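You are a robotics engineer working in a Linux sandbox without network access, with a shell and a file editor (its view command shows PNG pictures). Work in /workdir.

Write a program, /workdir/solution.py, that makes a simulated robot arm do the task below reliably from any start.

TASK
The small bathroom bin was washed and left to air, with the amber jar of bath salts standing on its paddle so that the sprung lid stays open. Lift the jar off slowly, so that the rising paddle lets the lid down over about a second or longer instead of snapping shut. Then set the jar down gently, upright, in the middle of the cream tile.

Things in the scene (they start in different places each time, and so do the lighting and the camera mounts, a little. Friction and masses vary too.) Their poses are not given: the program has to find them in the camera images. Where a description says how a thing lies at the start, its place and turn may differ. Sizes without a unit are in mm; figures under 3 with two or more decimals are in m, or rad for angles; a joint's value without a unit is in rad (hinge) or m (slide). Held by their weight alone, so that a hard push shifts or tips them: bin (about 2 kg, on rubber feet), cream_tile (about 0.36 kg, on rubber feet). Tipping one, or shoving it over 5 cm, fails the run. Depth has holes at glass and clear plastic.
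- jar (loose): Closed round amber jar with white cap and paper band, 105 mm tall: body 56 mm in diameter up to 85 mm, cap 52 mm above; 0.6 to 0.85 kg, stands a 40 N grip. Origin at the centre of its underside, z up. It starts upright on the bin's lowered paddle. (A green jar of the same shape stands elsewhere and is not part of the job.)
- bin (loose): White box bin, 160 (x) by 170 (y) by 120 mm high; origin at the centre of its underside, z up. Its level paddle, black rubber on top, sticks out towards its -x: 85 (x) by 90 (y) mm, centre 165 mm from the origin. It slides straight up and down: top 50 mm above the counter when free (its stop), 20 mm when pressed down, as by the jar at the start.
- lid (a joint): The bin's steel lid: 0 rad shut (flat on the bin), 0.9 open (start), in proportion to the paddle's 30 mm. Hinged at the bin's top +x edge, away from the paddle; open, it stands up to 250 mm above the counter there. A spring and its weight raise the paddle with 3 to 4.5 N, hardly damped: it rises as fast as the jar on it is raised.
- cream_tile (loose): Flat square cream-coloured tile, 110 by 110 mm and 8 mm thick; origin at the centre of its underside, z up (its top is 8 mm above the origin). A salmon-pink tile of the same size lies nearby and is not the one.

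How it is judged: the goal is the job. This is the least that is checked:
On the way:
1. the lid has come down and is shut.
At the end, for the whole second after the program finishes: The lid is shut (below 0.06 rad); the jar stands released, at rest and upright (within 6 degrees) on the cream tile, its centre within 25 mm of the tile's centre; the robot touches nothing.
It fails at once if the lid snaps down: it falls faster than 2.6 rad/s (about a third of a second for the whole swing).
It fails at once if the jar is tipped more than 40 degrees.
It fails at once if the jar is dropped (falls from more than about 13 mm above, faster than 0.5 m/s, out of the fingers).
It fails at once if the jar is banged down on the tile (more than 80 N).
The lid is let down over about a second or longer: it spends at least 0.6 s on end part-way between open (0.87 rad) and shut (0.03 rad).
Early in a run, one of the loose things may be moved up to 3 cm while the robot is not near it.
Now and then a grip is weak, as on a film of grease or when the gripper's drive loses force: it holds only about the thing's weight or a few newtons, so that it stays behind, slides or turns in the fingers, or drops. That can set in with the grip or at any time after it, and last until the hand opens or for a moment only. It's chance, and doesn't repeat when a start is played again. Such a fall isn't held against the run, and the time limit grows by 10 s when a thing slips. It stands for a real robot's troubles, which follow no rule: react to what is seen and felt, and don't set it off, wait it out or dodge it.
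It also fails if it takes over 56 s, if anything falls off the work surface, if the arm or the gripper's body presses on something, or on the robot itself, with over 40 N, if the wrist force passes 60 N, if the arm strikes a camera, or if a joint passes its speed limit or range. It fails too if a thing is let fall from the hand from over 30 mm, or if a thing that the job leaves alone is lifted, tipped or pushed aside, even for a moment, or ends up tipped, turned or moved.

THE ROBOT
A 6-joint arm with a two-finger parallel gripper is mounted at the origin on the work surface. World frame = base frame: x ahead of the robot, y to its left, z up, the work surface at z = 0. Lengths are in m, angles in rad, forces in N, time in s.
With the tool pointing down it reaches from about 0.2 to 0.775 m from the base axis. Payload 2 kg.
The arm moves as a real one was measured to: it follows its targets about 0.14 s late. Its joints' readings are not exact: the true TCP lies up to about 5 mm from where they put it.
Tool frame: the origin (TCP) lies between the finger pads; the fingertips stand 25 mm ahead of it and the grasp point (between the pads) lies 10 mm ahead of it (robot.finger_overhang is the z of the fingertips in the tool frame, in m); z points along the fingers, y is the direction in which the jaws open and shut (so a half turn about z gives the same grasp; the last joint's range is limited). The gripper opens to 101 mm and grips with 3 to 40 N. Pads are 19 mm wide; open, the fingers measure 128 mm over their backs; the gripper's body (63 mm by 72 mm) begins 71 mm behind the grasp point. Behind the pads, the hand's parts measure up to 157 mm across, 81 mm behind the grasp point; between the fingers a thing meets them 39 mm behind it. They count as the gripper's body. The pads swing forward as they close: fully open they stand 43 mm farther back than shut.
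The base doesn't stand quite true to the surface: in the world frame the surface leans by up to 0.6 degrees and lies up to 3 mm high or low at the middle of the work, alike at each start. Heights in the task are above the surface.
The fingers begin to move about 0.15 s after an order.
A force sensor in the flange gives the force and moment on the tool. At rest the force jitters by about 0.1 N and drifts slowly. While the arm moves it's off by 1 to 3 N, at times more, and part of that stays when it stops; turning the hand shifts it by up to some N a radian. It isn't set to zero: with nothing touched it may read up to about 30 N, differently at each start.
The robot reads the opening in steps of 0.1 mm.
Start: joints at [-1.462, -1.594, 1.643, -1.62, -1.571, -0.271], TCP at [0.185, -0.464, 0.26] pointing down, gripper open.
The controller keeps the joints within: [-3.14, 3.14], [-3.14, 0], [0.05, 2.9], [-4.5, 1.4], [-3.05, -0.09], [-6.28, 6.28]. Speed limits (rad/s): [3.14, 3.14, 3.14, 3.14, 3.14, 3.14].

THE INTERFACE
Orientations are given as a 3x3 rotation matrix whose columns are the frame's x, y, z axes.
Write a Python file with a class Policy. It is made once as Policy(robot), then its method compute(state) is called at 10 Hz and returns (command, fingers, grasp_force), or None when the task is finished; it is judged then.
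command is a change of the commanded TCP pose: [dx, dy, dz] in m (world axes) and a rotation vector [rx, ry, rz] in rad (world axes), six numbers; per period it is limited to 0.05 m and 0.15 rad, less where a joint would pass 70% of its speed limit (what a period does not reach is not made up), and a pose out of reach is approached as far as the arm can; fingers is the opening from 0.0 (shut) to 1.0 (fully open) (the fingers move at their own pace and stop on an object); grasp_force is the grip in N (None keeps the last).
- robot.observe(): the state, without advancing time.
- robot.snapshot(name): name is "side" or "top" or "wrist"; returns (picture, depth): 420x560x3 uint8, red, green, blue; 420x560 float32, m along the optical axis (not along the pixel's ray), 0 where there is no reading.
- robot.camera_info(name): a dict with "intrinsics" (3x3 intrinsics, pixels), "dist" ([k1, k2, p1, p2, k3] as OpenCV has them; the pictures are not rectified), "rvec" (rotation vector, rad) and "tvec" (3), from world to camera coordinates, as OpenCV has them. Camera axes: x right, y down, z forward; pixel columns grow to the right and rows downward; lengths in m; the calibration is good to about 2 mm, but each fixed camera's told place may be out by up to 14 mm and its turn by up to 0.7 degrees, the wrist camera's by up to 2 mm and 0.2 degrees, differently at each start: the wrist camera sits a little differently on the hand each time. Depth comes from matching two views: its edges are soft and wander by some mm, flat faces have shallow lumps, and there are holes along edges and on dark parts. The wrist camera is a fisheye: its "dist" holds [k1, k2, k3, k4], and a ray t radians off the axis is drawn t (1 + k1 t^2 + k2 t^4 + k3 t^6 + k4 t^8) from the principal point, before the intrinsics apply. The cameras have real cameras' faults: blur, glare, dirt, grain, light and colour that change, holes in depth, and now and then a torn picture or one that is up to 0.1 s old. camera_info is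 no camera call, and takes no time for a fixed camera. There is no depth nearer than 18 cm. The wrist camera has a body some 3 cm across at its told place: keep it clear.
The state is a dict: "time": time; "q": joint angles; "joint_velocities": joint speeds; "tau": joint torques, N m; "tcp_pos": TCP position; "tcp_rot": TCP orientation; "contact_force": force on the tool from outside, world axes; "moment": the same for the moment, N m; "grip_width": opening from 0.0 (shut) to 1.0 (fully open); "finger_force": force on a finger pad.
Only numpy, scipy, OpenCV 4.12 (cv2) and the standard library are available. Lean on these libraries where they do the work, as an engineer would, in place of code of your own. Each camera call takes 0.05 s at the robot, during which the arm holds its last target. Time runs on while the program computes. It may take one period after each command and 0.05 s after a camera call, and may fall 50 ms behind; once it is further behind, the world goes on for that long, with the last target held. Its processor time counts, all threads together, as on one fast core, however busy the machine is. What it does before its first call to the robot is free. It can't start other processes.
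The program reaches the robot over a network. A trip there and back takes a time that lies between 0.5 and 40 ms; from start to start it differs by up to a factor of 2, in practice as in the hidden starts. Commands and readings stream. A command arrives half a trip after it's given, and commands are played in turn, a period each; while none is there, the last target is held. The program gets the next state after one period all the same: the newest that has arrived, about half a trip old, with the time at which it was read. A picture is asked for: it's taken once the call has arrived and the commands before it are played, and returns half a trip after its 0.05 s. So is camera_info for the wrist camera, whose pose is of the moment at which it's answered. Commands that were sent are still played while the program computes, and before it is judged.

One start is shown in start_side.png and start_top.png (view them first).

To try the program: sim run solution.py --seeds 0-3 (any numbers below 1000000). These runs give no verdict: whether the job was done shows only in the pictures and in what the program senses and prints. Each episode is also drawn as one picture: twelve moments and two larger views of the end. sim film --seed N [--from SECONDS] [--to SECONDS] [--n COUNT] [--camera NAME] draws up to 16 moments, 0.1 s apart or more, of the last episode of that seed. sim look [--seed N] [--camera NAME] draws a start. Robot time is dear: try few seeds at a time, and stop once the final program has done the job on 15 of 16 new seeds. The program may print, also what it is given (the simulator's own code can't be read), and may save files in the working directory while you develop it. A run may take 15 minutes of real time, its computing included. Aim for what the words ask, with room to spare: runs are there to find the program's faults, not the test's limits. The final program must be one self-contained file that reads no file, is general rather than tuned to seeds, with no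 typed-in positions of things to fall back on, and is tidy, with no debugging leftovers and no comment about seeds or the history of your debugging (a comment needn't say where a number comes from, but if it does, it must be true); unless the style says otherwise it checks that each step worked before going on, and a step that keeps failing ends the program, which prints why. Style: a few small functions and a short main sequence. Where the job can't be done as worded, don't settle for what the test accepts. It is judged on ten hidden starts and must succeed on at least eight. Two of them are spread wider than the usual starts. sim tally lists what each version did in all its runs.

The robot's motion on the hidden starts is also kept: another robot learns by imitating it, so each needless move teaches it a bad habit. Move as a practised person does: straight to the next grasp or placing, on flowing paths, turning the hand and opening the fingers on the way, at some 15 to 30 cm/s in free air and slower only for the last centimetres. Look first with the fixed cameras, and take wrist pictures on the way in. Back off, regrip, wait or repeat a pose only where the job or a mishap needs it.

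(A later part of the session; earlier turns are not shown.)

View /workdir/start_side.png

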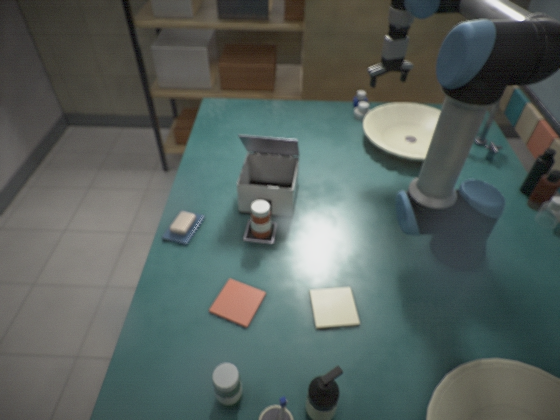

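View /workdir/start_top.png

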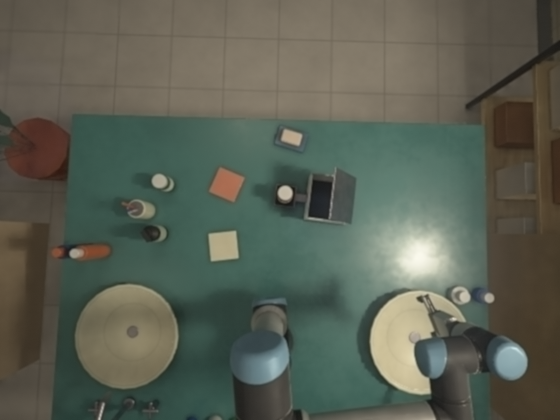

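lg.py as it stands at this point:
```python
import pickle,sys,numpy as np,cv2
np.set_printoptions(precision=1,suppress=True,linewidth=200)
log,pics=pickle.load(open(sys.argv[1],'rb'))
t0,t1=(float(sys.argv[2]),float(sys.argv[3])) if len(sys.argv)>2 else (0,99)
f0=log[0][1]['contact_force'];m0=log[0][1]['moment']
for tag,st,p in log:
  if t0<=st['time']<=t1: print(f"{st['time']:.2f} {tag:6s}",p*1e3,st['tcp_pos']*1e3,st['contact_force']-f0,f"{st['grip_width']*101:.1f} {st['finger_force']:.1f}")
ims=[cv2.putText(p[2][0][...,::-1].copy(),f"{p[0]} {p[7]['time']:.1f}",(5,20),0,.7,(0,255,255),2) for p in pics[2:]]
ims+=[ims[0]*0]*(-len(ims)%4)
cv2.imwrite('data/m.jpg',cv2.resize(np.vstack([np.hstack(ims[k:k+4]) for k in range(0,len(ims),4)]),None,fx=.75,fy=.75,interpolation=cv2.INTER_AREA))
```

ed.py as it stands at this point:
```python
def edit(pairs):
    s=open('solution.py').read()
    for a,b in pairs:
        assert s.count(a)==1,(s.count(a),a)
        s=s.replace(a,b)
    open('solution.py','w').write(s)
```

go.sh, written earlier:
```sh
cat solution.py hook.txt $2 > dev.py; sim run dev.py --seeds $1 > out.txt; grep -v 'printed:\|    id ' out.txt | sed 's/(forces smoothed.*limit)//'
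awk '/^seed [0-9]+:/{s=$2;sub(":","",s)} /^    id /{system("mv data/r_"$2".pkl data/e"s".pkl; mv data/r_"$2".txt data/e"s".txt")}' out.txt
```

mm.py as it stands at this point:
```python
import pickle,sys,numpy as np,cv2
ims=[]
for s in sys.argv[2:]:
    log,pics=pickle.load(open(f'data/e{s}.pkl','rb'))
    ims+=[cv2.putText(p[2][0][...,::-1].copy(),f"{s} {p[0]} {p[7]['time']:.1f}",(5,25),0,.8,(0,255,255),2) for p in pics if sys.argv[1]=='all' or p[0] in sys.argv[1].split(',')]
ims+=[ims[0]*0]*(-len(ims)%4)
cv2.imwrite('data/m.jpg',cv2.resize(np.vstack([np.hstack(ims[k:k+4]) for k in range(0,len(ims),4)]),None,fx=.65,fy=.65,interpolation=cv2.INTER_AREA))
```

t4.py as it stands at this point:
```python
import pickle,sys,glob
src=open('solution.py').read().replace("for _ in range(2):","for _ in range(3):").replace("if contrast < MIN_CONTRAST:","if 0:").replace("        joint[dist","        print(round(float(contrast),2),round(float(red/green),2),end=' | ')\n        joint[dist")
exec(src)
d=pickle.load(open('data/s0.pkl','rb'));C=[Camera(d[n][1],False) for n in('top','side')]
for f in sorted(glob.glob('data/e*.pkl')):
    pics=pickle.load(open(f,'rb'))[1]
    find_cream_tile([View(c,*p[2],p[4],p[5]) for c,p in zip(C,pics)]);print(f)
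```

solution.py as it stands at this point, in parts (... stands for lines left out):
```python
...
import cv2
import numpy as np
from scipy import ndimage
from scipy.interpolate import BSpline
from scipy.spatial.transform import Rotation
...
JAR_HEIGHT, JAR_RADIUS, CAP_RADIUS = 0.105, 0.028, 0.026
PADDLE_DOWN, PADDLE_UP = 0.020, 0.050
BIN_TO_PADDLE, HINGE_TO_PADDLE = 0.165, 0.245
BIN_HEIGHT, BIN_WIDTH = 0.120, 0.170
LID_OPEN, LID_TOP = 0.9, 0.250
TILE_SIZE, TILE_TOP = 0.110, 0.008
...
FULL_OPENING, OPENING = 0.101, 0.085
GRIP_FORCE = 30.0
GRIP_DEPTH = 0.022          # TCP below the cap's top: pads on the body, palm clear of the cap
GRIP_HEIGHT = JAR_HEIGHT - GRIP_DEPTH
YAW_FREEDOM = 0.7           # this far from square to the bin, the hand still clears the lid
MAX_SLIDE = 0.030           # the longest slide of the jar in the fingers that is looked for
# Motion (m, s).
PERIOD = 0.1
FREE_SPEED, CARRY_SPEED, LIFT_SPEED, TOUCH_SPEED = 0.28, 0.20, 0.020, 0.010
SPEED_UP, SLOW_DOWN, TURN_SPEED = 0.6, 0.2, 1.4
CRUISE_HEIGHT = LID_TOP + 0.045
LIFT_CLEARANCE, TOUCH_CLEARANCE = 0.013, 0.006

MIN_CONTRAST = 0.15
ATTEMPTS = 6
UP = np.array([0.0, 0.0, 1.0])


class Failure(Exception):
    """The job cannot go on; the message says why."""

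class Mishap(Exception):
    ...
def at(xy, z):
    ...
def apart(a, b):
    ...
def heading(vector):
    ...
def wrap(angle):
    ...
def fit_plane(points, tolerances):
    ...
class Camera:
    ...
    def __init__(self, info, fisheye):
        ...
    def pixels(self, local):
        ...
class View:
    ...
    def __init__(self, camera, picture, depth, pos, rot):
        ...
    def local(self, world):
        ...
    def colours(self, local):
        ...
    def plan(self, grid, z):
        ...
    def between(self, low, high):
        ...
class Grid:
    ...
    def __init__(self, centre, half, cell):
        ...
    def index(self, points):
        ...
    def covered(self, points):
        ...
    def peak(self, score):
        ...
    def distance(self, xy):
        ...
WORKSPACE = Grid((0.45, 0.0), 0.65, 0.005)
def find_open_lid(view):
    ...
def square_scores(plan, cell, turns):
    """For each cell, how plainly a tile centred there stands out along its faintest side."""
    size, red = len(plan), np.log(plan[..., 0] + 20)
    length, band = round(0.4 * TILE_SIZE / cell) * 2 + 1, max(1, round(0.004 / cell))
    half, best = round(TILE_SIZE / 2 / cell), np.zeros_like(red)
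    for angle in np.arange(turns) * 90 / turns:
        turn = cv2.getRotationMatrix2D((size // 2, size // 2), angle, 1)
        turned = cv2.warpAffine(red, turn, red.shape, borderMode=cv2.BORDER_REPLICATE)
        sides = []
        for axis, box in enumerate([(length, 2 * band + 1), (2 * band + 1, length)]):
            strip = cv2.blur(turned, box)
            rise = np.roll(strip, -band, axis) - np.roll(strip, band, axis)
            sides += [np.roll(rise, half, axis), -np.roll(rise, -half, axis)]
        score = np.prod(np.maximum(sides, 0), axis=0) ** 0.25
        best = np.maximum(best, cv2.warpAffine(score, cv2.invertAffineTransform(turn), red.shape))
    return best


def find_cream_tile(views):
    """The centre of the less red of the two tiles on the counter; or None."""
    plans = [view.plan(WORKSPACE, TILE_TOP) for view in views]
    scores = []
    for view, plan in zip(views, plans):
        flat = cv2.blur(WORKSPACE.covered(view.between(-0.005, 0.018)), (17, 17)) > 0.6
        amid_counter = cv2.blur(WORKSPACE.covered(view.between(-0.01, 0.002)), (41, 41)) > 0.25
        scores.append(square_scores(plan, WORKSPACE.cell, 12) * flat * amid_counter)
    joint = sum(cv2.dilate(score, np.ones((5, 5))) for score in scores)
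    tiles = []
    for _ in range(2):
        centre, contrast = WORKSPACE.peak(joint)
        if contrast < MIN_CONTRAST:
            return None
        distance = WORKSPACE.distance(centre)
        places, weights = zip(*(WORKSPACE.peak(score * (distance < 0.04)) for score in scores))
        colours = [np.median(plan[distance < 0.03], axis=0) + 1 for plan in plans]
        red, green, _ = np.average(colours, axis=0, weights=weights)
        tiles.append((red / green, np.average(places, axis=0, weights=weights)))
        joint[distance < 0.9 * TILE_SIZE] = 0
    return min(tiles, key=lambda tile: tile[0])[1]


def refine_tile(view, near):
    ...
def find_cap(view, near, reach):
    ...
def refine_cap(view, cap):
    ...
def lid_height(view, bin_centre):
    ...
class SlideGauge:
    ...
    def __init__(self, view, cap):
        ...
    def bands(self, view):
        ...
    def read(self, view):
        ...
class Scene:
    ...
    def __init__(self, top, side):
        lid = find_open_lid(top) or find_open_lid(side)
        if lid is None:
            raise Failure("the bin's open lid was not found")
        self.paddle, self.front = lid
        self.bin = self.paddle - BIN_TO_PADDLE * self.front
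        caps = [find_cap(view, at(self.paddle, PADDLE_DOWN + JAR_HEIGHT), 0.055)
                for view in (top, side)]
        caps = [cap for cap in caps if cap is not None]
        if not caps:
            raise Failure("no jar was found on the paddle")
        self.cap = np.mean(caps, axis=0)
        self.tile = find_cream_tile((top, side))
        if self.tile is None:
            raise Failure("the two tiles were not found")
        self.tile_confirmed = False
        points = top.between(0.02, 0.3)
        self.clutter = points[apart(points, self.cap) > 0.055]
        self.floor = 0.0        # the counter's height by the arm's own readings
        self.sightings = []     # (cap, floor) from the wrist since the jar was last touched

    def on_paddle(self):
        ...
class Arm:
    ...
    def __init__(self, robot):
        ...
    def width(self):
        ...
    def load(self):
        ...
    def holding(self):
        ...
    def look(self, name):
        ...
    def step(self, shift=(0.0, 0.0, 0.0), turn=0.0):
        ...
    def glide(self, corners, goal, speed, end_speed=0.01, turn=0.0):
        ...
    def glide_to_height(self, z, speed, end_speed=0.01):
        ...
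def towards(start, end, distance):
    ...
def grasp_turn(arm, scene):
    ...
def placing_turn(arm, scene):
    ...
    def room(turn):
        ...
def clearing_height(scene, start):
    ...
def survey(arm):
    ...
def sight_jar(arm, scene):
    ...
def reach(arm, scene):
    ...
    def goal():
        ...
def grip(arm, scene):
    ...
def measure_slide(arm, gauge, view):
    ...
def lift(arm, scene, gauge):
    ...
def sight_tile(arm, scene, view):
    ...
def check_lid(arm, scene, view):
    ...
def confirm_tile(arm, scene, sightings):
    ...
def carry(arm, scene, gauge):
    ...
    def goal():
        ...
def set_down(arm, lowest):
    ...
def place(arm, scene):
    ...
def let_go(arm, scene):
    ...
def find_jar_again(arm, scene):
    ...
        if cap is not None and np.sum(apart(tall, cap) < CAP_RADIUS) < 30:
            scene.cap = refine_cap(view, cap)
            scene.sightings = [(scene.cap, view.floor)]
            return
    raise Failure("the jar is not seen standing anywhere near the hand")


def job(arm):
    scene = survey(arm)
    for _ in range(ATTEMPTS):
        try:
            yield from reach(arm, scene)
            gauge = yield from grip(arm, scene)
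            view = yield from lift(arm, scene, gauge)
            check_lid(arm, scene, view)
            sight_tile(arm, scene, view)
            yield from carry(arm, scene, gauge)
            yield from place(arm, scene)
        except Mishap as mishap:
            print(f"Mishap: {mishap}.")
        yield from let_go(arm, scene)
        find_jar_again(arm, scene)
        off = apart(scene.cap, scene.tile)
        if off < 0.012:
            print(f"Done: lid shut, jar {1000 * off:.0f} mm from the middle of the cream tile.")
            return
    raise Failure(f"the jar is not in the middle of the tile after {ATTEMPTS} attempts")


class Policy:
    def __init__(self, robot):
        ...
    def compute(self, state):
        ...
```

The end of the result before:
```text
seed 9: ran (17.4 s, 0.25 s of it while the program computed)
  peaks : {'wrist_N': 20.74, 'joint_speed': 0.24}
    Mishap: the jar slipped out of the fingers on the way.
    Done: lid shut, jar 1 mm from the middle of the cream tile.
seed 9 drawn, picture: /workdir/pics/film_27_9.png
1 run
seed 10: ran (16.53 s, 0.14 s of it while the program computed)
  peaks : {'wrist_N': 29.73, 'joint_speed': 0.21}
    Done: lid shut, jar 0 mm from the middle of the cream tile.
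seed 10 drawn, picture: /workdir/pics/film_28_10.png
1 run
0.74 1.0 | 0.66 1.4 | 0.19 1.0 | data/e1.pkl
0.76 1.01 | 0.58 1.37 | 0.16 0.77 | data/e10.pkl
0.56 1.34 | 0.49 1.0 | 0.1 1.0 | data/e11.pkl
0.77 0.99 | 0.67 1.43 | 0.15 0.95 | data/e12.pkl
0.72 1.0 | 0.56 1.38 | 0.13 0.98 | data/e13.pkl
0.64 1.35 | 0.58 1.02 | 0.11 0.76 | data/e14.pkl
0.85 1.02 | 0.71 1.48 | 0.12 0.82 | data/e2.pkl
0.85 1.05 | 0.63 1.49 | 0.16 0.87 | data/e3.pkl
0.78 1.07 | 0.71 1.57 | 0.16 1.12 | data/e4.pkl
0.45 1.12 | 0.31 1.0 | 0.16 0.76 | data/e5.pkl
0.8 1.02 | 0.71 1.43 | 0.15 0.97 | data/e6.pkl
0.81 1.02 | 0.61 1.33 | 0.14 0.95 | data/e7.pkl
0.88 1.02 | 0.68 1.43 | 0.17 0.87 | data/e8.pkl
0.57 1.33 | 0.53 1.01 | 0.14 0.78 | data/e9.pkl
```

```bash
cd /workdir; python3 lg.py data/e10.pkl 8.1 14.6; tr '\n' ';' <data/e10.txt; python3 lg.py data/e9.pkl | awk '{gsub(/[][]/," ")} $11>8'
```

View /workdir/pics/film_27_9.png

```text
8.19 carry  [470.  163.8 133.6] [486.1 133.9 144.2] [ 2.1 -2.8 -6.1] 54.6 33.1
8.29 carry  [466.  171.2 125.2] [478.5 148.  140.7] [ 2.6 -3.2 -5.6] 55.9 6.2
8.39 carry  [463.8 175.3 120.9] [472.4 159.4 135.2] [ 2.5 -2.8  0.6] 57.5 0.0
8.56 place  [463.8 175.3 126.4] [467.  169.8 126.4] [ 4.8 -9.7 12.9] 58.2 6.3
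8.66 let_go [463.8 175.3 126.4] [465.5 173.  124.1] [ 3.6 -8.1  8.9] 64.9 4.6
8.76 let_go [463.8 175.3 126.4] [466.3 173.6 127.2] [  5.9 -12.3  21.3] 58.2 11.1
8.86 let_go [463.8 175.3 126.4] [464.9 174.7 127.3] [ 2.7 -3.4 -0.1] 62.1 0.0
8.96 let_go [463.8 175.3 132.4] [463.9 175.2 126.4] [ 3.1 -3.7  0.7] 74.8 0.0
9.06 let_go [463.8 175.3 144.4] [463.7 175.3 126.9] [ 3.4 -3.8 -0.4] 84.8 0.0
9.16 let_go [463.8 175.3 157.2] [463.6 175.3 131.3] [ 3.2 -3.4 -0.7] 84.9 0.0
9.26 let_go [463.8 175.3 168.1] [463.7 175.3 140.8] [ 2.9 -4.  -0.7] 84.9 0.0
9.36 let_go [463.8 175.3 177. ] [463.9 175.4 152.6] [ 3.  -3.8 -0.2] 84.9 0.0
9.46 let_go [463.8 175.3 183.8] [463.9 175.3 163.9] [ 2.9 -3.7 -0.7] 84.9 0.0
9.56 let_go [463.8 175.3 188.4] [464.  175.4 173.4] [ 2.8 -3.1 -0.7] 84.9 0.0
9.66 reach  [465.6 170.7 185.5] [463.9 175.4 180.9] [ 3.2 -3.1 -0.1] 84.9 0.0
9.82 reach  [467.1 166.9 174. ] [464.2 174.9 187.2] [ 2.3 -3.   0.2] 84.9 0.0
9.98 reach  [467.7 165.2 156.6] [465.7 171.  184.8] [ 2.5 -3.   0.8] 84.9 0.0
10.08 reach  [467.7 165.  141.3] [466.9 168.3 176.5] [ 2.4 -4.2  1.1] 84.9 0.0
10.18 reach  [467.7 165.  128. ] [467.7 166.2 162.2] [ 2.4 -3.8  0.5] 84.9 0.0
10.28 reach  [467.7 165.  116.7] [467.8 165.3 146.9] [ 2.8 -3.5  0.5] 84.9 0.0
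10.38 reach  [467.7 165.  107.4] [467.9 165.1 133.1] [ 3.5 -3.6 -0. ] 84.9 0.0
10.48 reach  [467.7 165.  100.2] [467.8 165.  121.1] [ 3.6 -4.2 -0.2] 84.9 0.0
10.58 reach  [467.7 165.   94.9] [467.8 165.  111.2] [ 3.2 -3.6 -0.2] 84.9 0.0
10.68 reach  [467.7 165.   91.7] [467.7 165.  103.2] [ 2.5 -3.8 -0.1] 84.9 0.0
10.78 reach  [467.7 165.   90.7] [467.7 165.   97.3] [ 3.1 -3.9  0.9] 84.9 0.0
10.88 grip   [467.7 165.   90.7] [467.7 165.   93.3] [ 2.8 -3.8  0.1] 84.9 0.0
10.98 grip   [467.7 165.   90.7] [467.6 165.   91.4] [ 3.  -3.3  0.4] 84.9 0.0
11.08 grip   [467.7 165.   90.7] [467.7 165.   90.8] [ 3.  -3.8  0.2] 81.0 0.0
11.18 grip   [467.7 165.   90.7] [467.7 165.   90.7] [ 2.7 -3.7  0.4] 68.3 0.0
11.28 grip   [467.7 165.   90.7] [468.  164.8  90.9] [ 3.  -7.1 11.4] 55.9 9.1
11.38 grip   [467.7 165.   90.7] [468.2 164.8  91.3] [ 2.9 -6.   7.8] 55.1 28.3
11.48 lift   [467.7 165.   92.7] [468.2 164.8  91.2] [ 2.7 -5.9  7.6] 55.1 28.3
11.65 lift   [467.7 165.   94.7] [468.1 164.8  91.3] [ 3.5 -6.   3.4] 54.9 29.6
11.75 lift   [467.7 165.   96.7] [467.4 164.9  91.9] [ 2.4 -3.4 -6.7] 54.8 32.9
11.85 lift   [467.7 165.   98.7] [467.2 165.   93.5] [ 2.7 -3.8 -6.5] 54.8 32.9
11.95 lift   [467.7 165.  100.7] [467.3 165.   95.5] [ 3.1 -3.4 -6.6] 54.8 32.9
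12.05 lift   [467.7 165.  102.7] [467.3 165.   97.5] [ 3.3 -3.4 -7.1] 54.8 32.9
12.15 lift   [467.7 165.  103.7] [467.3 165.   99.4] [ 3.5 -3.3 -6.7] 54.8 32.9
12.25 carry  [467.6 165.2 109.7] [467.3 165.  101.4] [ 2.9 -3.6 -6.4] 54.8 32.9
12.42 carry  [466.3 168.4 121. ] [467.2 165.  103.5] [ 3.3 -3.9 -7.2] 54.8 32.9
12.57 carry  [462.2 178.2 122.3] [467.  165.4 109.3] [ 2.8 -4.  -7.9] 54.8 33.0
12.68 carry  [462.2 178.2 113.1] [466.  168.2 116.4] [ 4.2 -4.8 -6. ] 54.8 33.0
12.78 carry  [462.2 178.2 105.8] [463.7 174.5 119.6] [ 3.3 -2.7 -4.9] 54.8 33.1
12.88 carry  [462.2 178.2 100.6] [462.4 177.4 114.9] [ 3.  -3.6 -5.9] 54.8 33.1
12.97 carry  [462.2 178.2  97.4] [461.9 178.  108. ] [ 3.  -3.2 -5.8] 54.8 33.1
13.07 carry  [462.2 178.2  96.4] [461.8 178.2 102.4] [ 3.4 -2.7 -6.9] 54.8 33.0
13.18 place  [462.2 178.2  95.4] [461.8 178.2  98.5] [ 2.7 -3.1 -6.1] 54.8 33.0
13.28 place  [462.2 178.2  94.4] [461.7 178.2  96.5] [ 2.9 -3.6 -6.2] 54.8 33.0
13.38 place  [462.2 178.2  93.4] [461.8 178.2  95.3] [ 3.  -3.2 -6.3] 54.8 33.0
13.47 place  [462.2 178.2  92.4] [461.8 178.2  94.3] [ 3.4 -3.5 -6.5] 54.8 33.0
13.57 place  [462.2 178.2  91.4] [461.8 178.2  93.3] [ 3.3 -3.1 -5.9] 54.8 33.0
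13.68 place  [462.2 178.2  90.4] [461.8 178.2  92.3] [ 2.6 -3.3 -6. ] 54.8 33.0
13.78 place  [462.2 178.2  91.5] [462.  178.2  91.5] [ 1.  -3.8  4.7] 54.8 33.9
13.88 let_go [462.2 178.2  91.5] [462.3 178.4  91.4] [-2.1 -3.8 12.8] 54.8 34.5
13.97 let_go [462.2 178.2  91.5] [462.1 178.3  91.5] [ 0.2 -3.6  5.2] 54.8 33.9
14.07 let_go [462.2 178.2  91.5] [462.1 178.2  91.4] [ 2.7 -3.8  0.8] 58.8 0.0
14.18 let_go [462.2 178.2  97.5] [462.2 178.2  91.5] [ 3.  -3.3  0.7] 71.6 0.0
14.28 let_go [462.2 178.2 109.5] [462.1 178.2  92. ] [ 2.9 -3.1  0.2] 83.9 0.0
14.38 let_go [462.2 178.2 126.6] [462.1 178.2  96.5] [ 2.5 -3.5 -1.2] 84.9 0.0
14.47 let_go [462.2 178.2 141.7] [462.1 178.2 106.3] [ 3.8 -3.6 -1.5] 84.9 0.0
14.57 let_go [462.2 178.2 154.8] [462.3 178.2 120.9] [ 3.2 -3.5 -0.7] 84.9 0.0
0.06 find_cap [588.2, -42.8, 122.9];0.06 find_cap [582.7, -13.8, 120.7];0.06 find_cream_tile [472.2, 196.2];0.06 grasp_turn 1751.7;2.58 floor -1.2;2.58 find_cap [577.5, -28.2, 125.0];2.94 floor 0.4;2.94 find_cap [577.1, -27.4, 125.0];4.6 floor -1.6;6.86 floor -1.5;6.86 slide 0.0;6.86 lid_height 124.1;6.86 refine_tile [462.2, 180.2];6.86 clearing_height 40.1;6.86 placing_turn 0.0;7.53 floor -1.2;7.53 refine_tile [462.2, 178.2];8.39 floor -0.9;8.39 slide 11.0;9.66 floor -1.0;9.66 find_cap [470.4, 166.6, 113.2];9.82 floor -0.6;9.82 find_cap [470.9, 166.6, 113.3];11.48 floor -0.9;12.25 floor -0.6;12.25 slide 0.0;12.25 lid_height 121.9;12.25 clearing_height 40.1;12.25 placing_turn 0.0;12.42 floor -0.8;12.42 slide 0.0;15.18 floor -0.8;15.18 find_cap [464.2, 179.6, 113.4];14.57 place   467.6 239.3  90.8   467.5 239.4  90.8   -10.4   4.1  13.5  54.5 34.6
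14.67 let_go  467.6 239.3  90.8   467.7 239.6  90.8   -12.3   3.5  19.1  54.5 35.2
```

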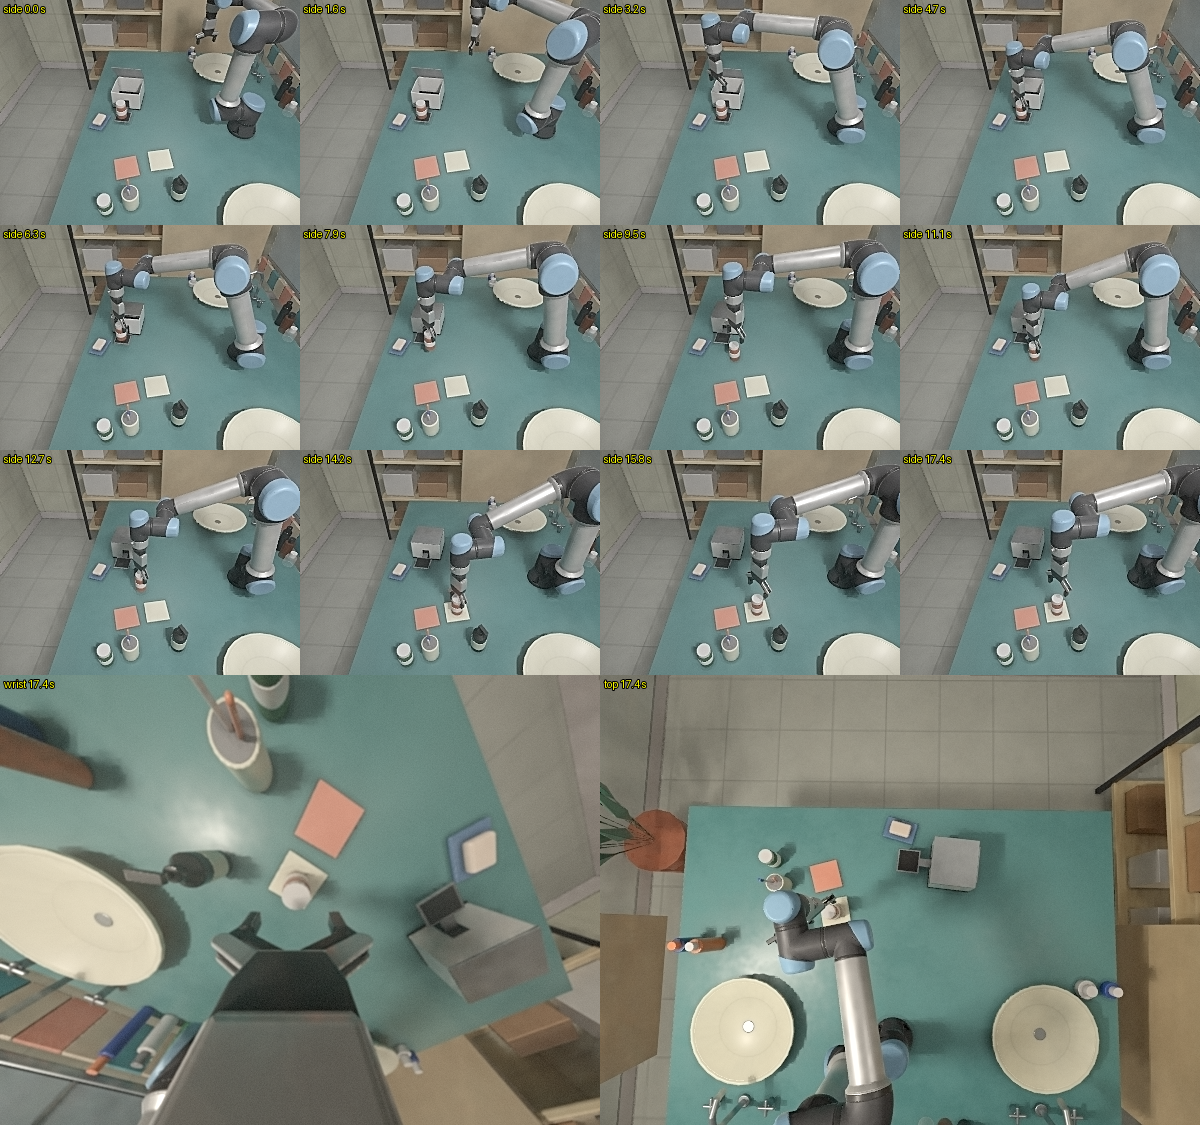

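```bash
cd /workdir; python3 - <<'E'
from ed import edit
edit([('top.between(0.02, 0.3)','top.between(PADDLE_DOWN + 0.008, 0.3)'),
('''    return min(tiles, key=lambda tile: tile[0])[1]''','''    redness, centre = min(tiles, key=lambda tile: tile[0])
    return centre if redness > 0.85 else None'''),
('MIN_CONTRAST = 0.15\n','MIN_CONTRAST = 0.15         # of a tile against the counter, as a step in log(red)\n'),
('stands out along its faintest side','stands out on all four sides'),
('''def job(arm):
''','''def job(arm):
    """The main sequence, taken up again with a fresh grip after a mishap."""
'''),
])
E
awk 'length>100' solution.py; sed -n '/- the steps/,$p' solution.py; sim run solution.py --seeds 100-115 | grep -v 'printed:' | sed 's/(forces smoothed.*limit)//'; sim tally
```

```text
# ---------------------------------------------------------------- the steps

def survey(arm):
    """Find the things with the fixed cameras."""
    for tries_left in reversed(range(ATTEMPTS)):
        try:
            return Scene(arm.look("top"), arm.look("side"))
        except Failure:
            if not tries_left:
                raise


def sight_jar(arm, scene):
    """Update the jar's place from a wrist picture; True if an earlier picture agrees."""
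    view = arm.look("wrist")
    cap = find_cap(view, scene.cap, 0.06)
    if cap is not None:
        cap = refine_cap(view, cap)
    agreed = cap is not None and any(
        seen is not None and apart(cap, seen) < 0.006 and abs(view.floor - floor) < 0.003
        for seen, floor in scene.sightings)
    scene.sightings.append((cap, view.floor))
    if cap is not None:
        if scene.on_paddle():
            shift = (cap - scene.cap)[:2]
            scene.paddle, scene.bin = scene.paddle + shift, scene.bin + shift
        scene.cap = cap
    if agreed:
        scene.floor = view.floor
    elif len(scene.sightings) > 7:
        raise Mishap("the wrist camera did not make out the jar")
    return agreed


def reach(arm, scene):
    """Bring the open fingers down around the jar, steering by wrist pictures on the way in."""
    def goal():
        top = PADDLE_DOWN + JAR_HEIGHT if scene.on_paddle() else scene.cap[2]
        return at(scene.cap, scene.floor + top - GRIP_DEPTH)

    corners, turn = [at(scene.cap, arm.pos[2]), goal() + 0.01 * UP], 0.0
    if apart(arm.pos, scene.cap) > 0.2:
        ahead = [towards(arm.pos, scene.cap, 0.08), (arm.pos + 2 * scene.cap) / 3, scene.cap]
        corners[:1] = [at(xy, CRUISE_HEIGHT) for xy in ahead]
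        turn = grasp_turn(arm, scene)
    sure = False
    for command in arm.glide(corners, goal, FREE_SPEED, turn=turn):
        yield command
        if arm.load < -15:
            raise Mishap("the hand met something on the way to the jar")
        left = np.linalg.norm(goal() - arm.pos)
        if not sure and left < (0.11 if scene.sightings else 0.175):
            sure = sight_jar(arm, scene)
        while not sure and arm.pos[2] - goal()[2] < 0.075:
            sure = sight_jar(arm, scene)
        if sure:
            arm.opening = OPENING


def grip(arm, scene):
    """Close on the jar's body; returns a gauge of its sliding from here on."""
    arm.opening, unloaded = 0.0, []
    for _ in range(20):
        width = arm.width
        if not unloaded or width > 2 * JAR_RADIUS + 0.01:
            unloaded.append(arm.state["contact_force"][2])
        yield arm.step()
        if arm.width < OPENING - 0.01 and abs(arm.width - width) < 0.0005:
            break
    arm.tare = np.mean(unloaded)
    if abs(arm.width - 2 * JAR_RADIUS) > 0.004:
        raise Mishap(f"the fingers closed to {1000 * arm.width:.0f} mm, not on the jar's body")
    return SlideGauge(arm.look("wrist"), scene.cap)


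def measure_slide(arm, gauge, view):
    """The jar's slide, from a second picture if need be; the worst if neither shows it."""
    slide = gauge.read(view)
    if slide is None:
        slide = gauge.read(arm.look("wrist"))
    return MAX_SLIDE if slide is None else slide


def lift(arm, scene, gauge):
    """Raise the jar slowly until it hangs free; if it slips, stand it back where it was."""
    low, width = arm.pos[2], arm.width
    travel = PADDLE_UP - PADDLE_DOWN if scene.on_paddle() else 0.0
    for command in arm.glide_to_height(low + travel + LIFT_CLEARANCE, LIFT_SPEED, LIFT_SPEED):
        yield command
        if arm.width < width - 0.002:
            break
    view = arm.look("wrist")
    slide = measure_slide(arm, gauge, view)
    if slide > 0.003 or arm.width < width - 0.002:
        if arm.holding():
            above = min(arm.pos[2], low + slide + TOUCH_CLEARANCE)
            yield from arm.glide_to_height(above, 2 * LIFT_SPEED, TOUCH_SPEED)
            yield from set_down(arm, low)
        raise Mishap("the jar slipped in the fingers while being lifted")
    return view


def sight_tile(arm, scene, view):
    """Update the tile's place from the wrist view, or else from the side."""
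    if scene.tile_confirmed:
        return
    tile = refine_tile(view, scene.tile)
    if tile is None:
        tile = refine_tile(arm.look("side"), scene.tile)
    if tile is not None:
        scene.tile = tile


def check_lid(arm, scene, view):
    """See that the lid lies flat on the bin, in the wrist view or else in another."""
    for name in (None, "side", "top", "wrist"):
        height = lid_height(arm.look(name) if name else view, scene.bin)
        if height is not None and height < BIN_HEIGHT + 0.015:
            return
    raise Failure("the jar is off the paddle, but the lid is not seen to be shut")


def confirm_tile(arm, scene, sightings):
    """Take the tile's place from a nearer wrist picture if an earlier sighting agrees."""
    tile = refine_tile(arm.look("wrist"), scene.tile)
    if tile is not None:
        if apart(np.array(sightings), tile).min() < 0.008:
            scene.tile, scene.tile_confirmed = tile, True
        sightings.append(tile)


def carry(arm, scene, gauge):
    """Take the jar level off the paddle, then down to just above the middle of the tile."""
    weight, width, sightings = arm.load, arm.width, [scene.tile]
    slide, light_periods, gauged_over_tile = 0.0, 0, False

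    def goal():
        return at(scene.tile, scene.floor + TILE_TOP + GRIP_HEIGHT + slide + TOUCH_CLEARANCE)

    level = max(arm.pos[2], scene.floor + clearing_height(scene, arm.pos) + GRIP_HEIGHT)
    corners = [at(xy, level) for xy in (arm.pos, towards(arm.pos, scene.tile, 0.1), scene.tile)]
    for command in arm.glide(corners, goal, CARRY_SPEED, TOUCH_SPEED, placing_turn(arm, scene)):
        yield command
        left = apart(arm.pos, scene.tile)
        over_tile = left < 0.015
        if over_tile and arm.load < -4:
            return
        light_periods = light_periods + 1 if arm.load < weight - 4.5 else 0
        if light_periods > 1 or arm.width < width - 0.002 or (over_tile and not gauged_over_tile):
            slide = measure_slide(arm, gauge, arm.look("wrist"))
            width, gauged_over_tile = arm.width, over_tile
        if not arm.holding() or (light_periods > 1 and slide > 0.005):
            raise Mishap("the jar slipped out of the fingers on the way")
        if not scene.tile_confirmed and 0.09 < left < 0.16:
            confirm_tile(arm, scene, sightings)


def set_down(arm, lowest):
    """Lower the jar gently until its weight has left the hand."""
    while arm.load > 0 and arm.holding() and arm.pos[2] > lowest:
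        yield arm.step(-TOUCH_SPEED * PERIOD * UP)
    if arm.load <= 0:
        yield arm.step((arm.state["tcp_pos"][2] - arm.pos[2]) * UP)


def place(arm, scene):
    """Stand the jar on the tile."""
    yield from set_down(arm, scene.floor + GRIP_HEIGHT - 0.01)
    if arm.holding() and arm.load > 4:
        raise Failure("nothing took the jar's weight at the height of the tile")


def let_go(arm, scene):
    """Open the fingers, then rise just far enough for the wrist camera to measure the jar."""
    arm.opening = OPENING
    for _ in range(20):
        yield arm.step()
        if arm.width > 2 * JAR_RADIUS + 0.008:
            break
    else:
        raise Failure("the fingers did not open")
    top = JAR_HEIGHT + (PADDLE_DOWN if apart(arm.pos, scene.paddle) < 0.08 else TILE_TOP)
    yield from arm.glide_to_height(max(arm.pos[2], scene.floor + top + 0.075), FREE_SPEED, 0.04)


def find_jar_again(arm, scene):
    """Find the jar that the hand has let go, passing over any that stood there before."""
    tall = scene.clutter[scene.clutter[:, 2] > JAR_HEIGHT - 0.02]
    for radius in (0.04, 0.08, 0.12, 0.16):
        view = arm.look("wrist")
        cap = find_cap(view, at(arm.pos, JAR_HEIGHT + 0.01), radius)
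        if cap is not None and np.sum(apart(tall, cap) < CAP_RADIUS) < 30:
            scene.cap = refine_cap(view, cap)
            scene.sightings = [(scene.cap, view.floor)]
            return
    raise Failure("the jar is not seen standing anywhere near the hand")


def job(arm):
    """The main sequence, taken up again with a fresh grip after a mishap."""
    scene = survey(arm)
    for _ in range(ATTEMPTS):
        try:
            yield from reach(arm, scene)
            gauge = yield from grip(arm, scene)
            view = yield from lift(arm, scene, gauge)
            check_lid(arm, scene, view)
            sight_tile(arm, scene, view)
            yield from carry(arm, scene, gauge)
            yield from place(arm, scene)
        except Mishap as mishap:
            print(f"Mishap: {mishap}.")
        yield from let_go(arm, scene)
        find_jar_again(arm, scene)
        off = apart(scene.cap, scene.tile)
        if off < 0.012:
            print(f"Done: lid shut, jar {1000 * off:.0f} mm from the middle of the cream tile.")
            return
    raise Failure(f"the jar is not in the middle of the tile after {ATTEMPTS} attempts")


class Policy:
    def __init__(self, robot):
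        self.arm = Arm(robot)
        self.commands = job(self.arm)

    def compute(self, state):
        self.arm.state = state
        try:
            return next(self.commands, None)
        except Failure as failure:
            print(f"Stopped: {failure}.")
            return None
seed 100: ran (12.56 s, 0.31 s of it while the program computed)
  peaks : {'wrist_N': 9.1, 'joint_speed': 0.21}
    Done: lid shut, jar 1 mm from the middle of the cream tile.
seed 101: ran (11.73 s, 0.17 s of it while the program computed)
  peaks : {'wrist_N': 8.12, 'joint_speed': 0.23}
    Done: lid shut, jar 2 mm from the middle of the cream tile.
seed 102: ran (12.74 s, 0.31 s of it while the program computed)
  peaks : {'wrist_N': 15.41, 'joint_speed': 0.2}
    Done: lid shut, jar 0 mm from the middle of the cream tile.
seed 103: ran (12.95 s, 0.18 s of it while the program computed)
  peaks : {'wrist_N': 12.38, 'joint_speed': 0.27}
    Done: lid shut, jar 2 mm from the middle of the cream tile.
seed 104: ran (11.51 s, 0.11 s of it while the program computed)
  peaks : {'wrist_N': 7.57, 'joint_speed': 0.22}
    Stopped: the jar is not seen standing anywhere near the hand.
seed 105: ran (12.52 s, 0.14 s of it while the program computed)
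  peaks : {'wrist_N': 18.58, 'joint_speed': 0.25}
    Done: lid shut, jar 3 mm from the middle of the cream tile.
seed 106: ran (11.98 s, 0.16 s of it while the program computed)
  peaks : {'wrist_N': 8.44, 'joint_speed': 0.2}
    Done: lid shut, jar 0 mm from the middle of the cream tile.
seed 107: ran (12.46 s, 0.14 s of it while the program computed)
  peaks : {'wrist_N': 11.14, 'joint_speed': 0.26}
    Done: lid shut, jar 1 mm from the middle of the cream tile.
seed 108: ran (12.6 s, 0.13 s of it while the program computed)
  peaks : {'wrist_N': 9.99, 'joint_speed': 0.23}
    Done: lid shut, jar 1 mm from the middle of the cream tile.
seed 109: ran (12.53 s, 0.07 s of it while the program computed)
  peaks : {'wrist_N': 12.49, 'joint_speed': 0.26}
    Done: lid shut, jar 3 mm from the middle of the cream tile.
seed 110: ran (12.22 s, 0.09 s of it while the program computed)
  peaks : {'wrist_N': 13.78, 'joint_speed': 0.24}
    Done: lid shut, jar 1 mm from the middle of the cream tile.
seed 111: ran (13.02 s, 0.16 s of it while the program computed)
  peaks : {'wrist_N': 13.49, 'joint_speed': 0.29}
    Done: lid shut, jar 1 mm from the middle of the cream tile.
seed 112: ran (12.53 s, 0.1 s of it while the program computed)
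  peaks : {'wrist_N': 14.33, 'joint_speed': 0.2}
    Done: lid shut, jar 1 mm from the middle of the cream tile.
seed 113: ran (13.54 s, 0.12 s of it while the program computed)
  peaks : {'wrist_N': 9.91, 'joint_speed': 0.3}
    Done: lid shut, jar 2 mm from the middle of the cream tile.
seed 114: ran (12.57 s, 0.07 s of it while the program computed)
  peaks : {'wrist_N': 11.57, 'joint_speed': 0.27}
    Done: lid shut, jar 1 mm from the middle of the cream tile.
seed 115: ran (12.48 s, 0.19 s of it while the program computed)
  peaks : {'wrist_N': 21.68, 'joint_speed': 0.28}
    Done: lid shut, jar 2 mm from the middle of the cream tile.
seed 100 drawn, picture: /workdir/pics/film_44_100.png
seed 101 drawn, picture: /workdir/pics/film_44_101.png
seed 102 drawn, picture: /workdir/pics/film_44_102.png
seed 103 drawn, picture: /workdir/pics/film_44_103.png
seed 104 drawn, picture: /workdir/pics/film_44_104.png
seed 105 drawn, picture: /workdir/pics/film_44_105.png
seed 106 drawn, picture: /workdir/pics/film_44_106.png
seed 107 drawn, picture: /workdir/pics/film_44_107.png
seed 108 drawn, picture: /workdir/pics/film_44_108.png
seed 109 drawn, picture: /workdir/pics/film_44_109.png
seed 110 drawn, picture: /workdir/pics/film_44_110.png
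seed 111 drawn, picture: /workdir/pics/film_44_111.png
seed 112 drawn, picture: /workdir/pics/film_44_112.png
seed 113 drawn, picture: /workdir/pics/film_44_113.png
seed 114 drawn, picture: /workdir/pics/film_44_114.png
seed 115 drawn, picture: /workdir/pics/film_44_115.png
16 run
version 1, probe.py: 8 runs, on seeds 0-7; peak wrist force 0 N, highest fall 0 mm, largest shift of a thing to be left alone 0 mm
version 2, try1.py: 1 runs, on seeds 0; peak wrist force 8 N, highest fall 0 mm, largest shift of a thing to be left alone 0 mm
version 3, dev.py: 4 runs, on seeds 1-4; peak wrist force 20 N, highest fall 0 mm, largest shift of a thing to be left alone 0 mm
version 4, dev.py: 10 runs, on seeds 5-14; peak wrist force 19 N, highest fall 0 mm, largest shift of a thing to be left alone 0 mm
version 5, dev.py: 1 runs, on seeds 6; peak wrist force 11 N, highest fall 0 mm, largest shift of a thing to be left alone 0 mm
version 6, dev.py: 1 runs, on seeds 9; peak wrist force 7 N, highest fall 45 mm, largest shift of a thing to be left alone 0 mm
version 7, dev.py: 1 runs, on seeds 10; peak wrist force 14 N, highest fall 0 mm, largest shift of a thing to be left alone 0 mm
version 8, dev.py: 1 runs, on seeds 9; peak wrist force 21 N, highest fall 31 mm, largest shift of a thing to be left alone 0 mm
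version 9, dev.py: 1 runs, on seeds 10; peak wrist force 30 N, highest fall 18 mm, largest shift of a thing to be left alone 0 mm
version 10, solution.py as it stands: 16 runs, on seeds 100-115; peak wrist force 22 N, highest fall 2 mm, largest shift of a thing to be left alone 0 mm
```

View /workdir/pics/film_44_104.png

```bash
cd /workdir; cat > ends.py <<'E'
import cv2,numpy as np,sys
ims=[cv2.putText(cv2.resize(cv2.imread(f)[700:1060,80:560],(400,300)),f[-7:-4],(5,25),0,.8,(0,255,255),2) for f in sys.argv[1:]]
cv2.imwrite('data/m.jpg',np.vstack([np.hstack(ims[k:k+4]) for k in range(0,len(ims),4)]))
E
python3 ends.py pics/film_44_1*.png
```

View /workdir/data/m.jpg

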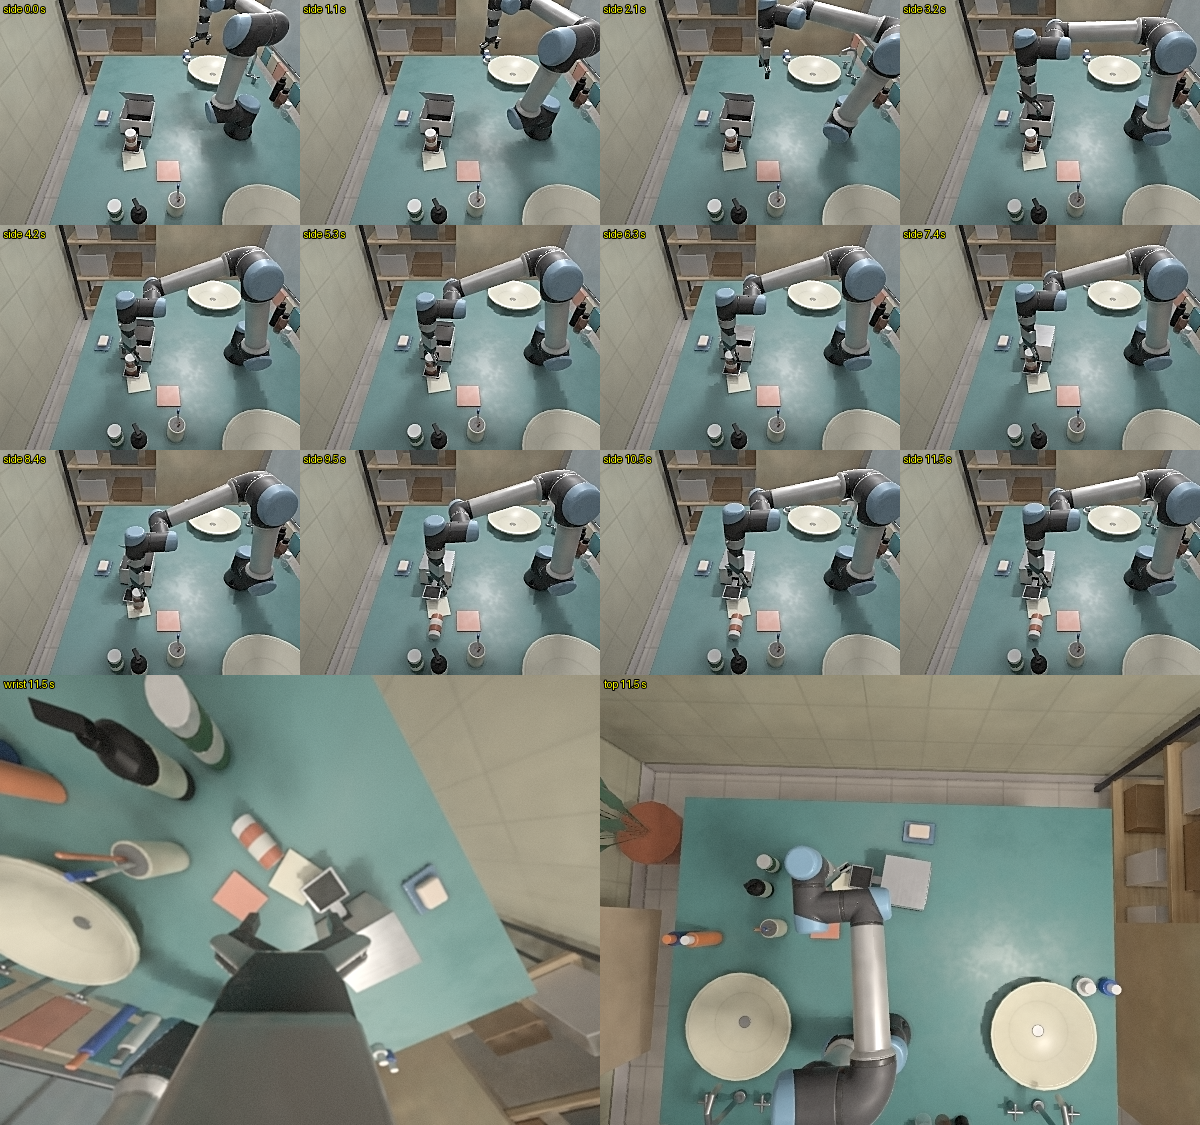

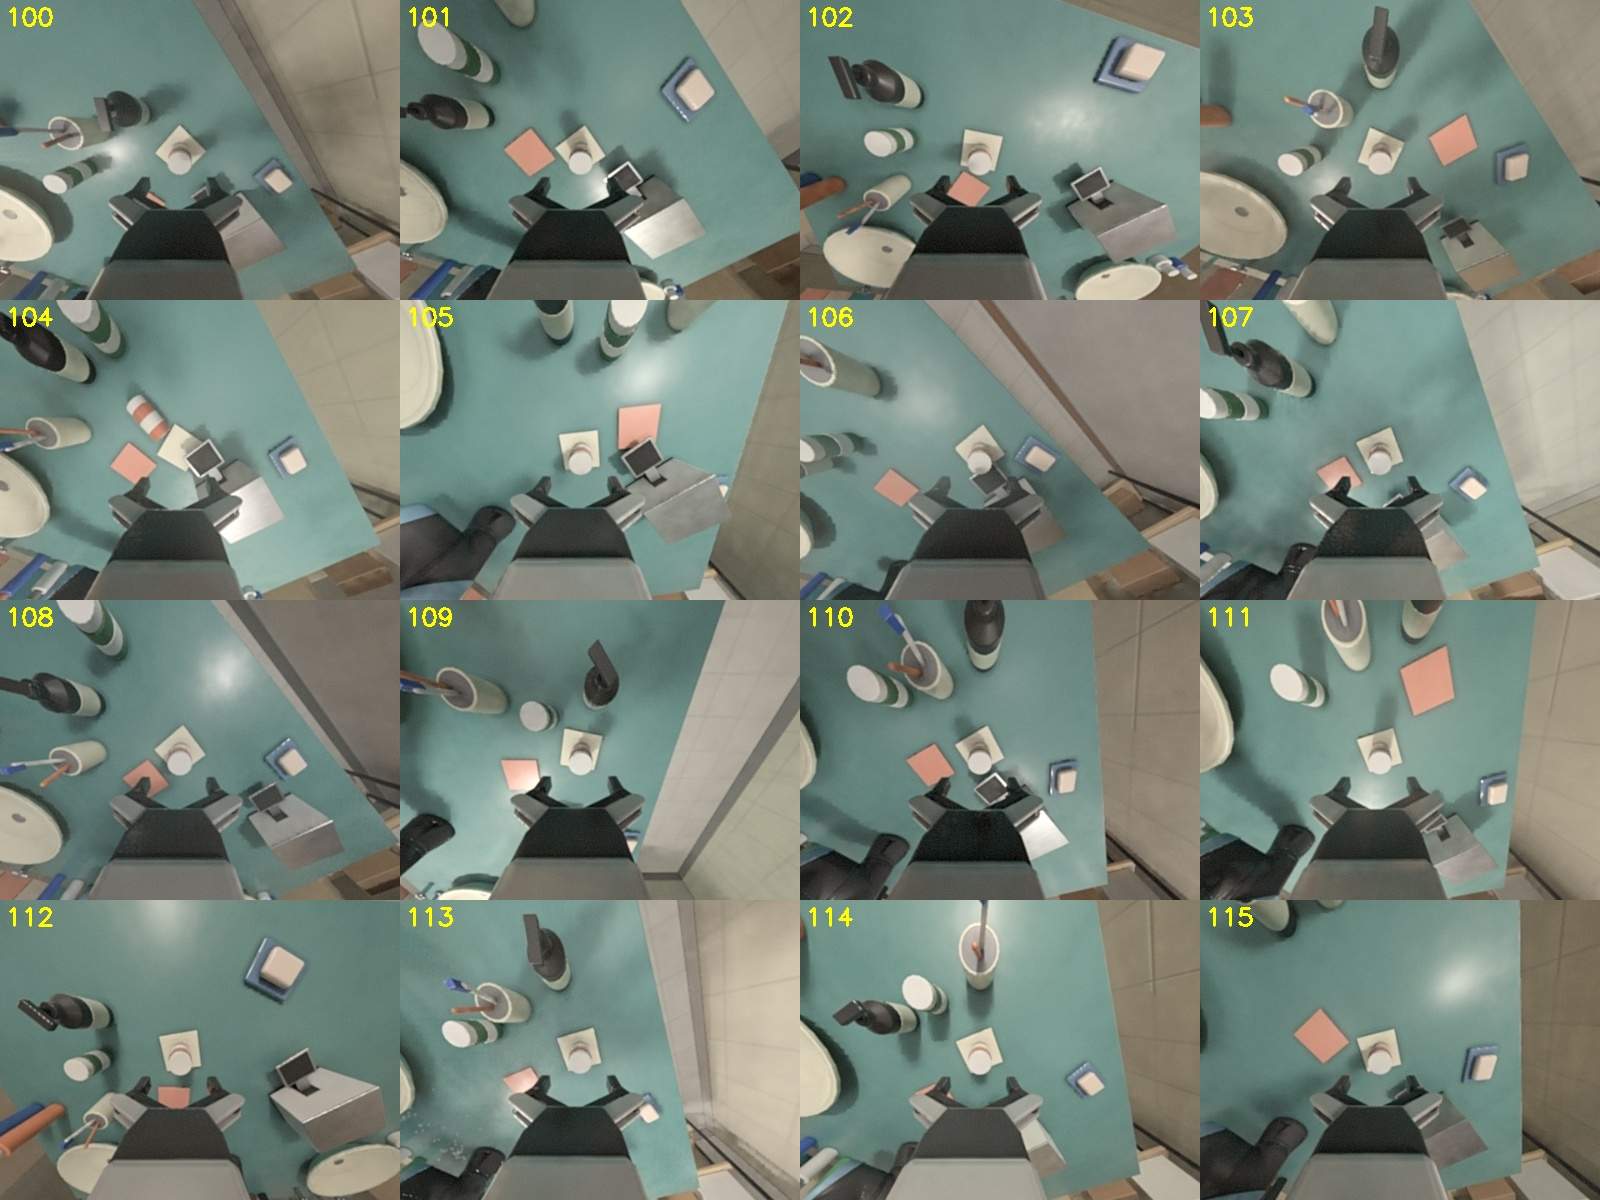

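```bash
cd /workdir; cat > w.txt <<'E'

def carry(arm, scene, gauge):
    print(scene.tile, scene.paddle, scene.cap, scene.front)
    raise Failure("measurement only")
    yield
E
bash go.sh 104 w.txt
cat > t5.py <<'E'
from solution import *
import pickle,glob
d=pickle.load(open('data/s0.pkl','rb'));C=[Camera(d[n][1],n=='wrist') for n in('top','side','wrist')]
ims=[]
for f in sorted(glob.glob('data/e*.pkl')):
    pics=pickle.load(open(f,'rb'))[1]
    sc=Scene(*[View(c,*p[2],p[4],p[5]) for c,p in zip(C[:2],pics)])
    p=[p for p in pics if p[0]=='sight_jar'][1];v=View(C[2],*p[2],p[4],p[5]);cap=refine_cap(v,find_cap(v,sc.cap,.06));pad=sc.paddle+(cap-sc.cap)[:2]
    p=[p for p in pics if p[0]=='lift'][-1 if 'e5' in f else 0];v=View(C[2],*p[2],p[4],p[5])
    g=Grid((0,0),.09,.0006);ax=np.array([sc.front,[-sc.front[1],sc.front[0]]]);g.xy=g.xy@ax+pad
    im=v.plan(g,.05)[...,::-1];im=np.uint8(np.clip(im/im.mean()*100,0,255)).copy()
    cv2.rectangle(im,(150-75,150-71),(150+75,150+71),(0,255,0))
    if 'refine_paddle' in globals():
        c,fr=refine_paddle(v,pad,sc.front);a2=np.array([fr,[-fr[1],fr[0]]])
        q=(c+np.array([[1,1],[1,-1],[-1,-1],[-1,1]])*[.0425,.045]@a2-pad)@ax.T/.0006+150
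        cv2.polylines(im,[np.int32(np.rint(q[:,::-1]))],True,(0,0,255))
        t=refine_tile(v,sc.tile);print(f,((c-pad)@ax.T*1e3).round(1),((cap[:2]-c)@a2.T*1e3).round(1),None if t is None else ((t-c)@a2.T*1e3).round(1))
    ims.append(cv2.putText(im,f[6:-4],(5,25),0,.8,(0,255,255),2))
cv2.imwrite('data/m.jpg',np.vstack([np.hstack(ims[k:k+5]) for k in range(0,15,5)]))
E
python3 t5.py
```

View /workdir/data/m.jpg

```text
seed 104: ran (8.6 s, 0.14 s of it while the program computed)
  peaks : {'wrist_N': 7.3, 'joint_speed': 0.22}
    [0.54701816 0.19105449] [0.57864788 0.12049732] [0.58651054 0.12970845 0.12514562] [0.10831858 0.99411623]
    Stopped: measurement only.
seed 104 drawn, picture: /workdir/pics/film_45_104.png
1 run
```

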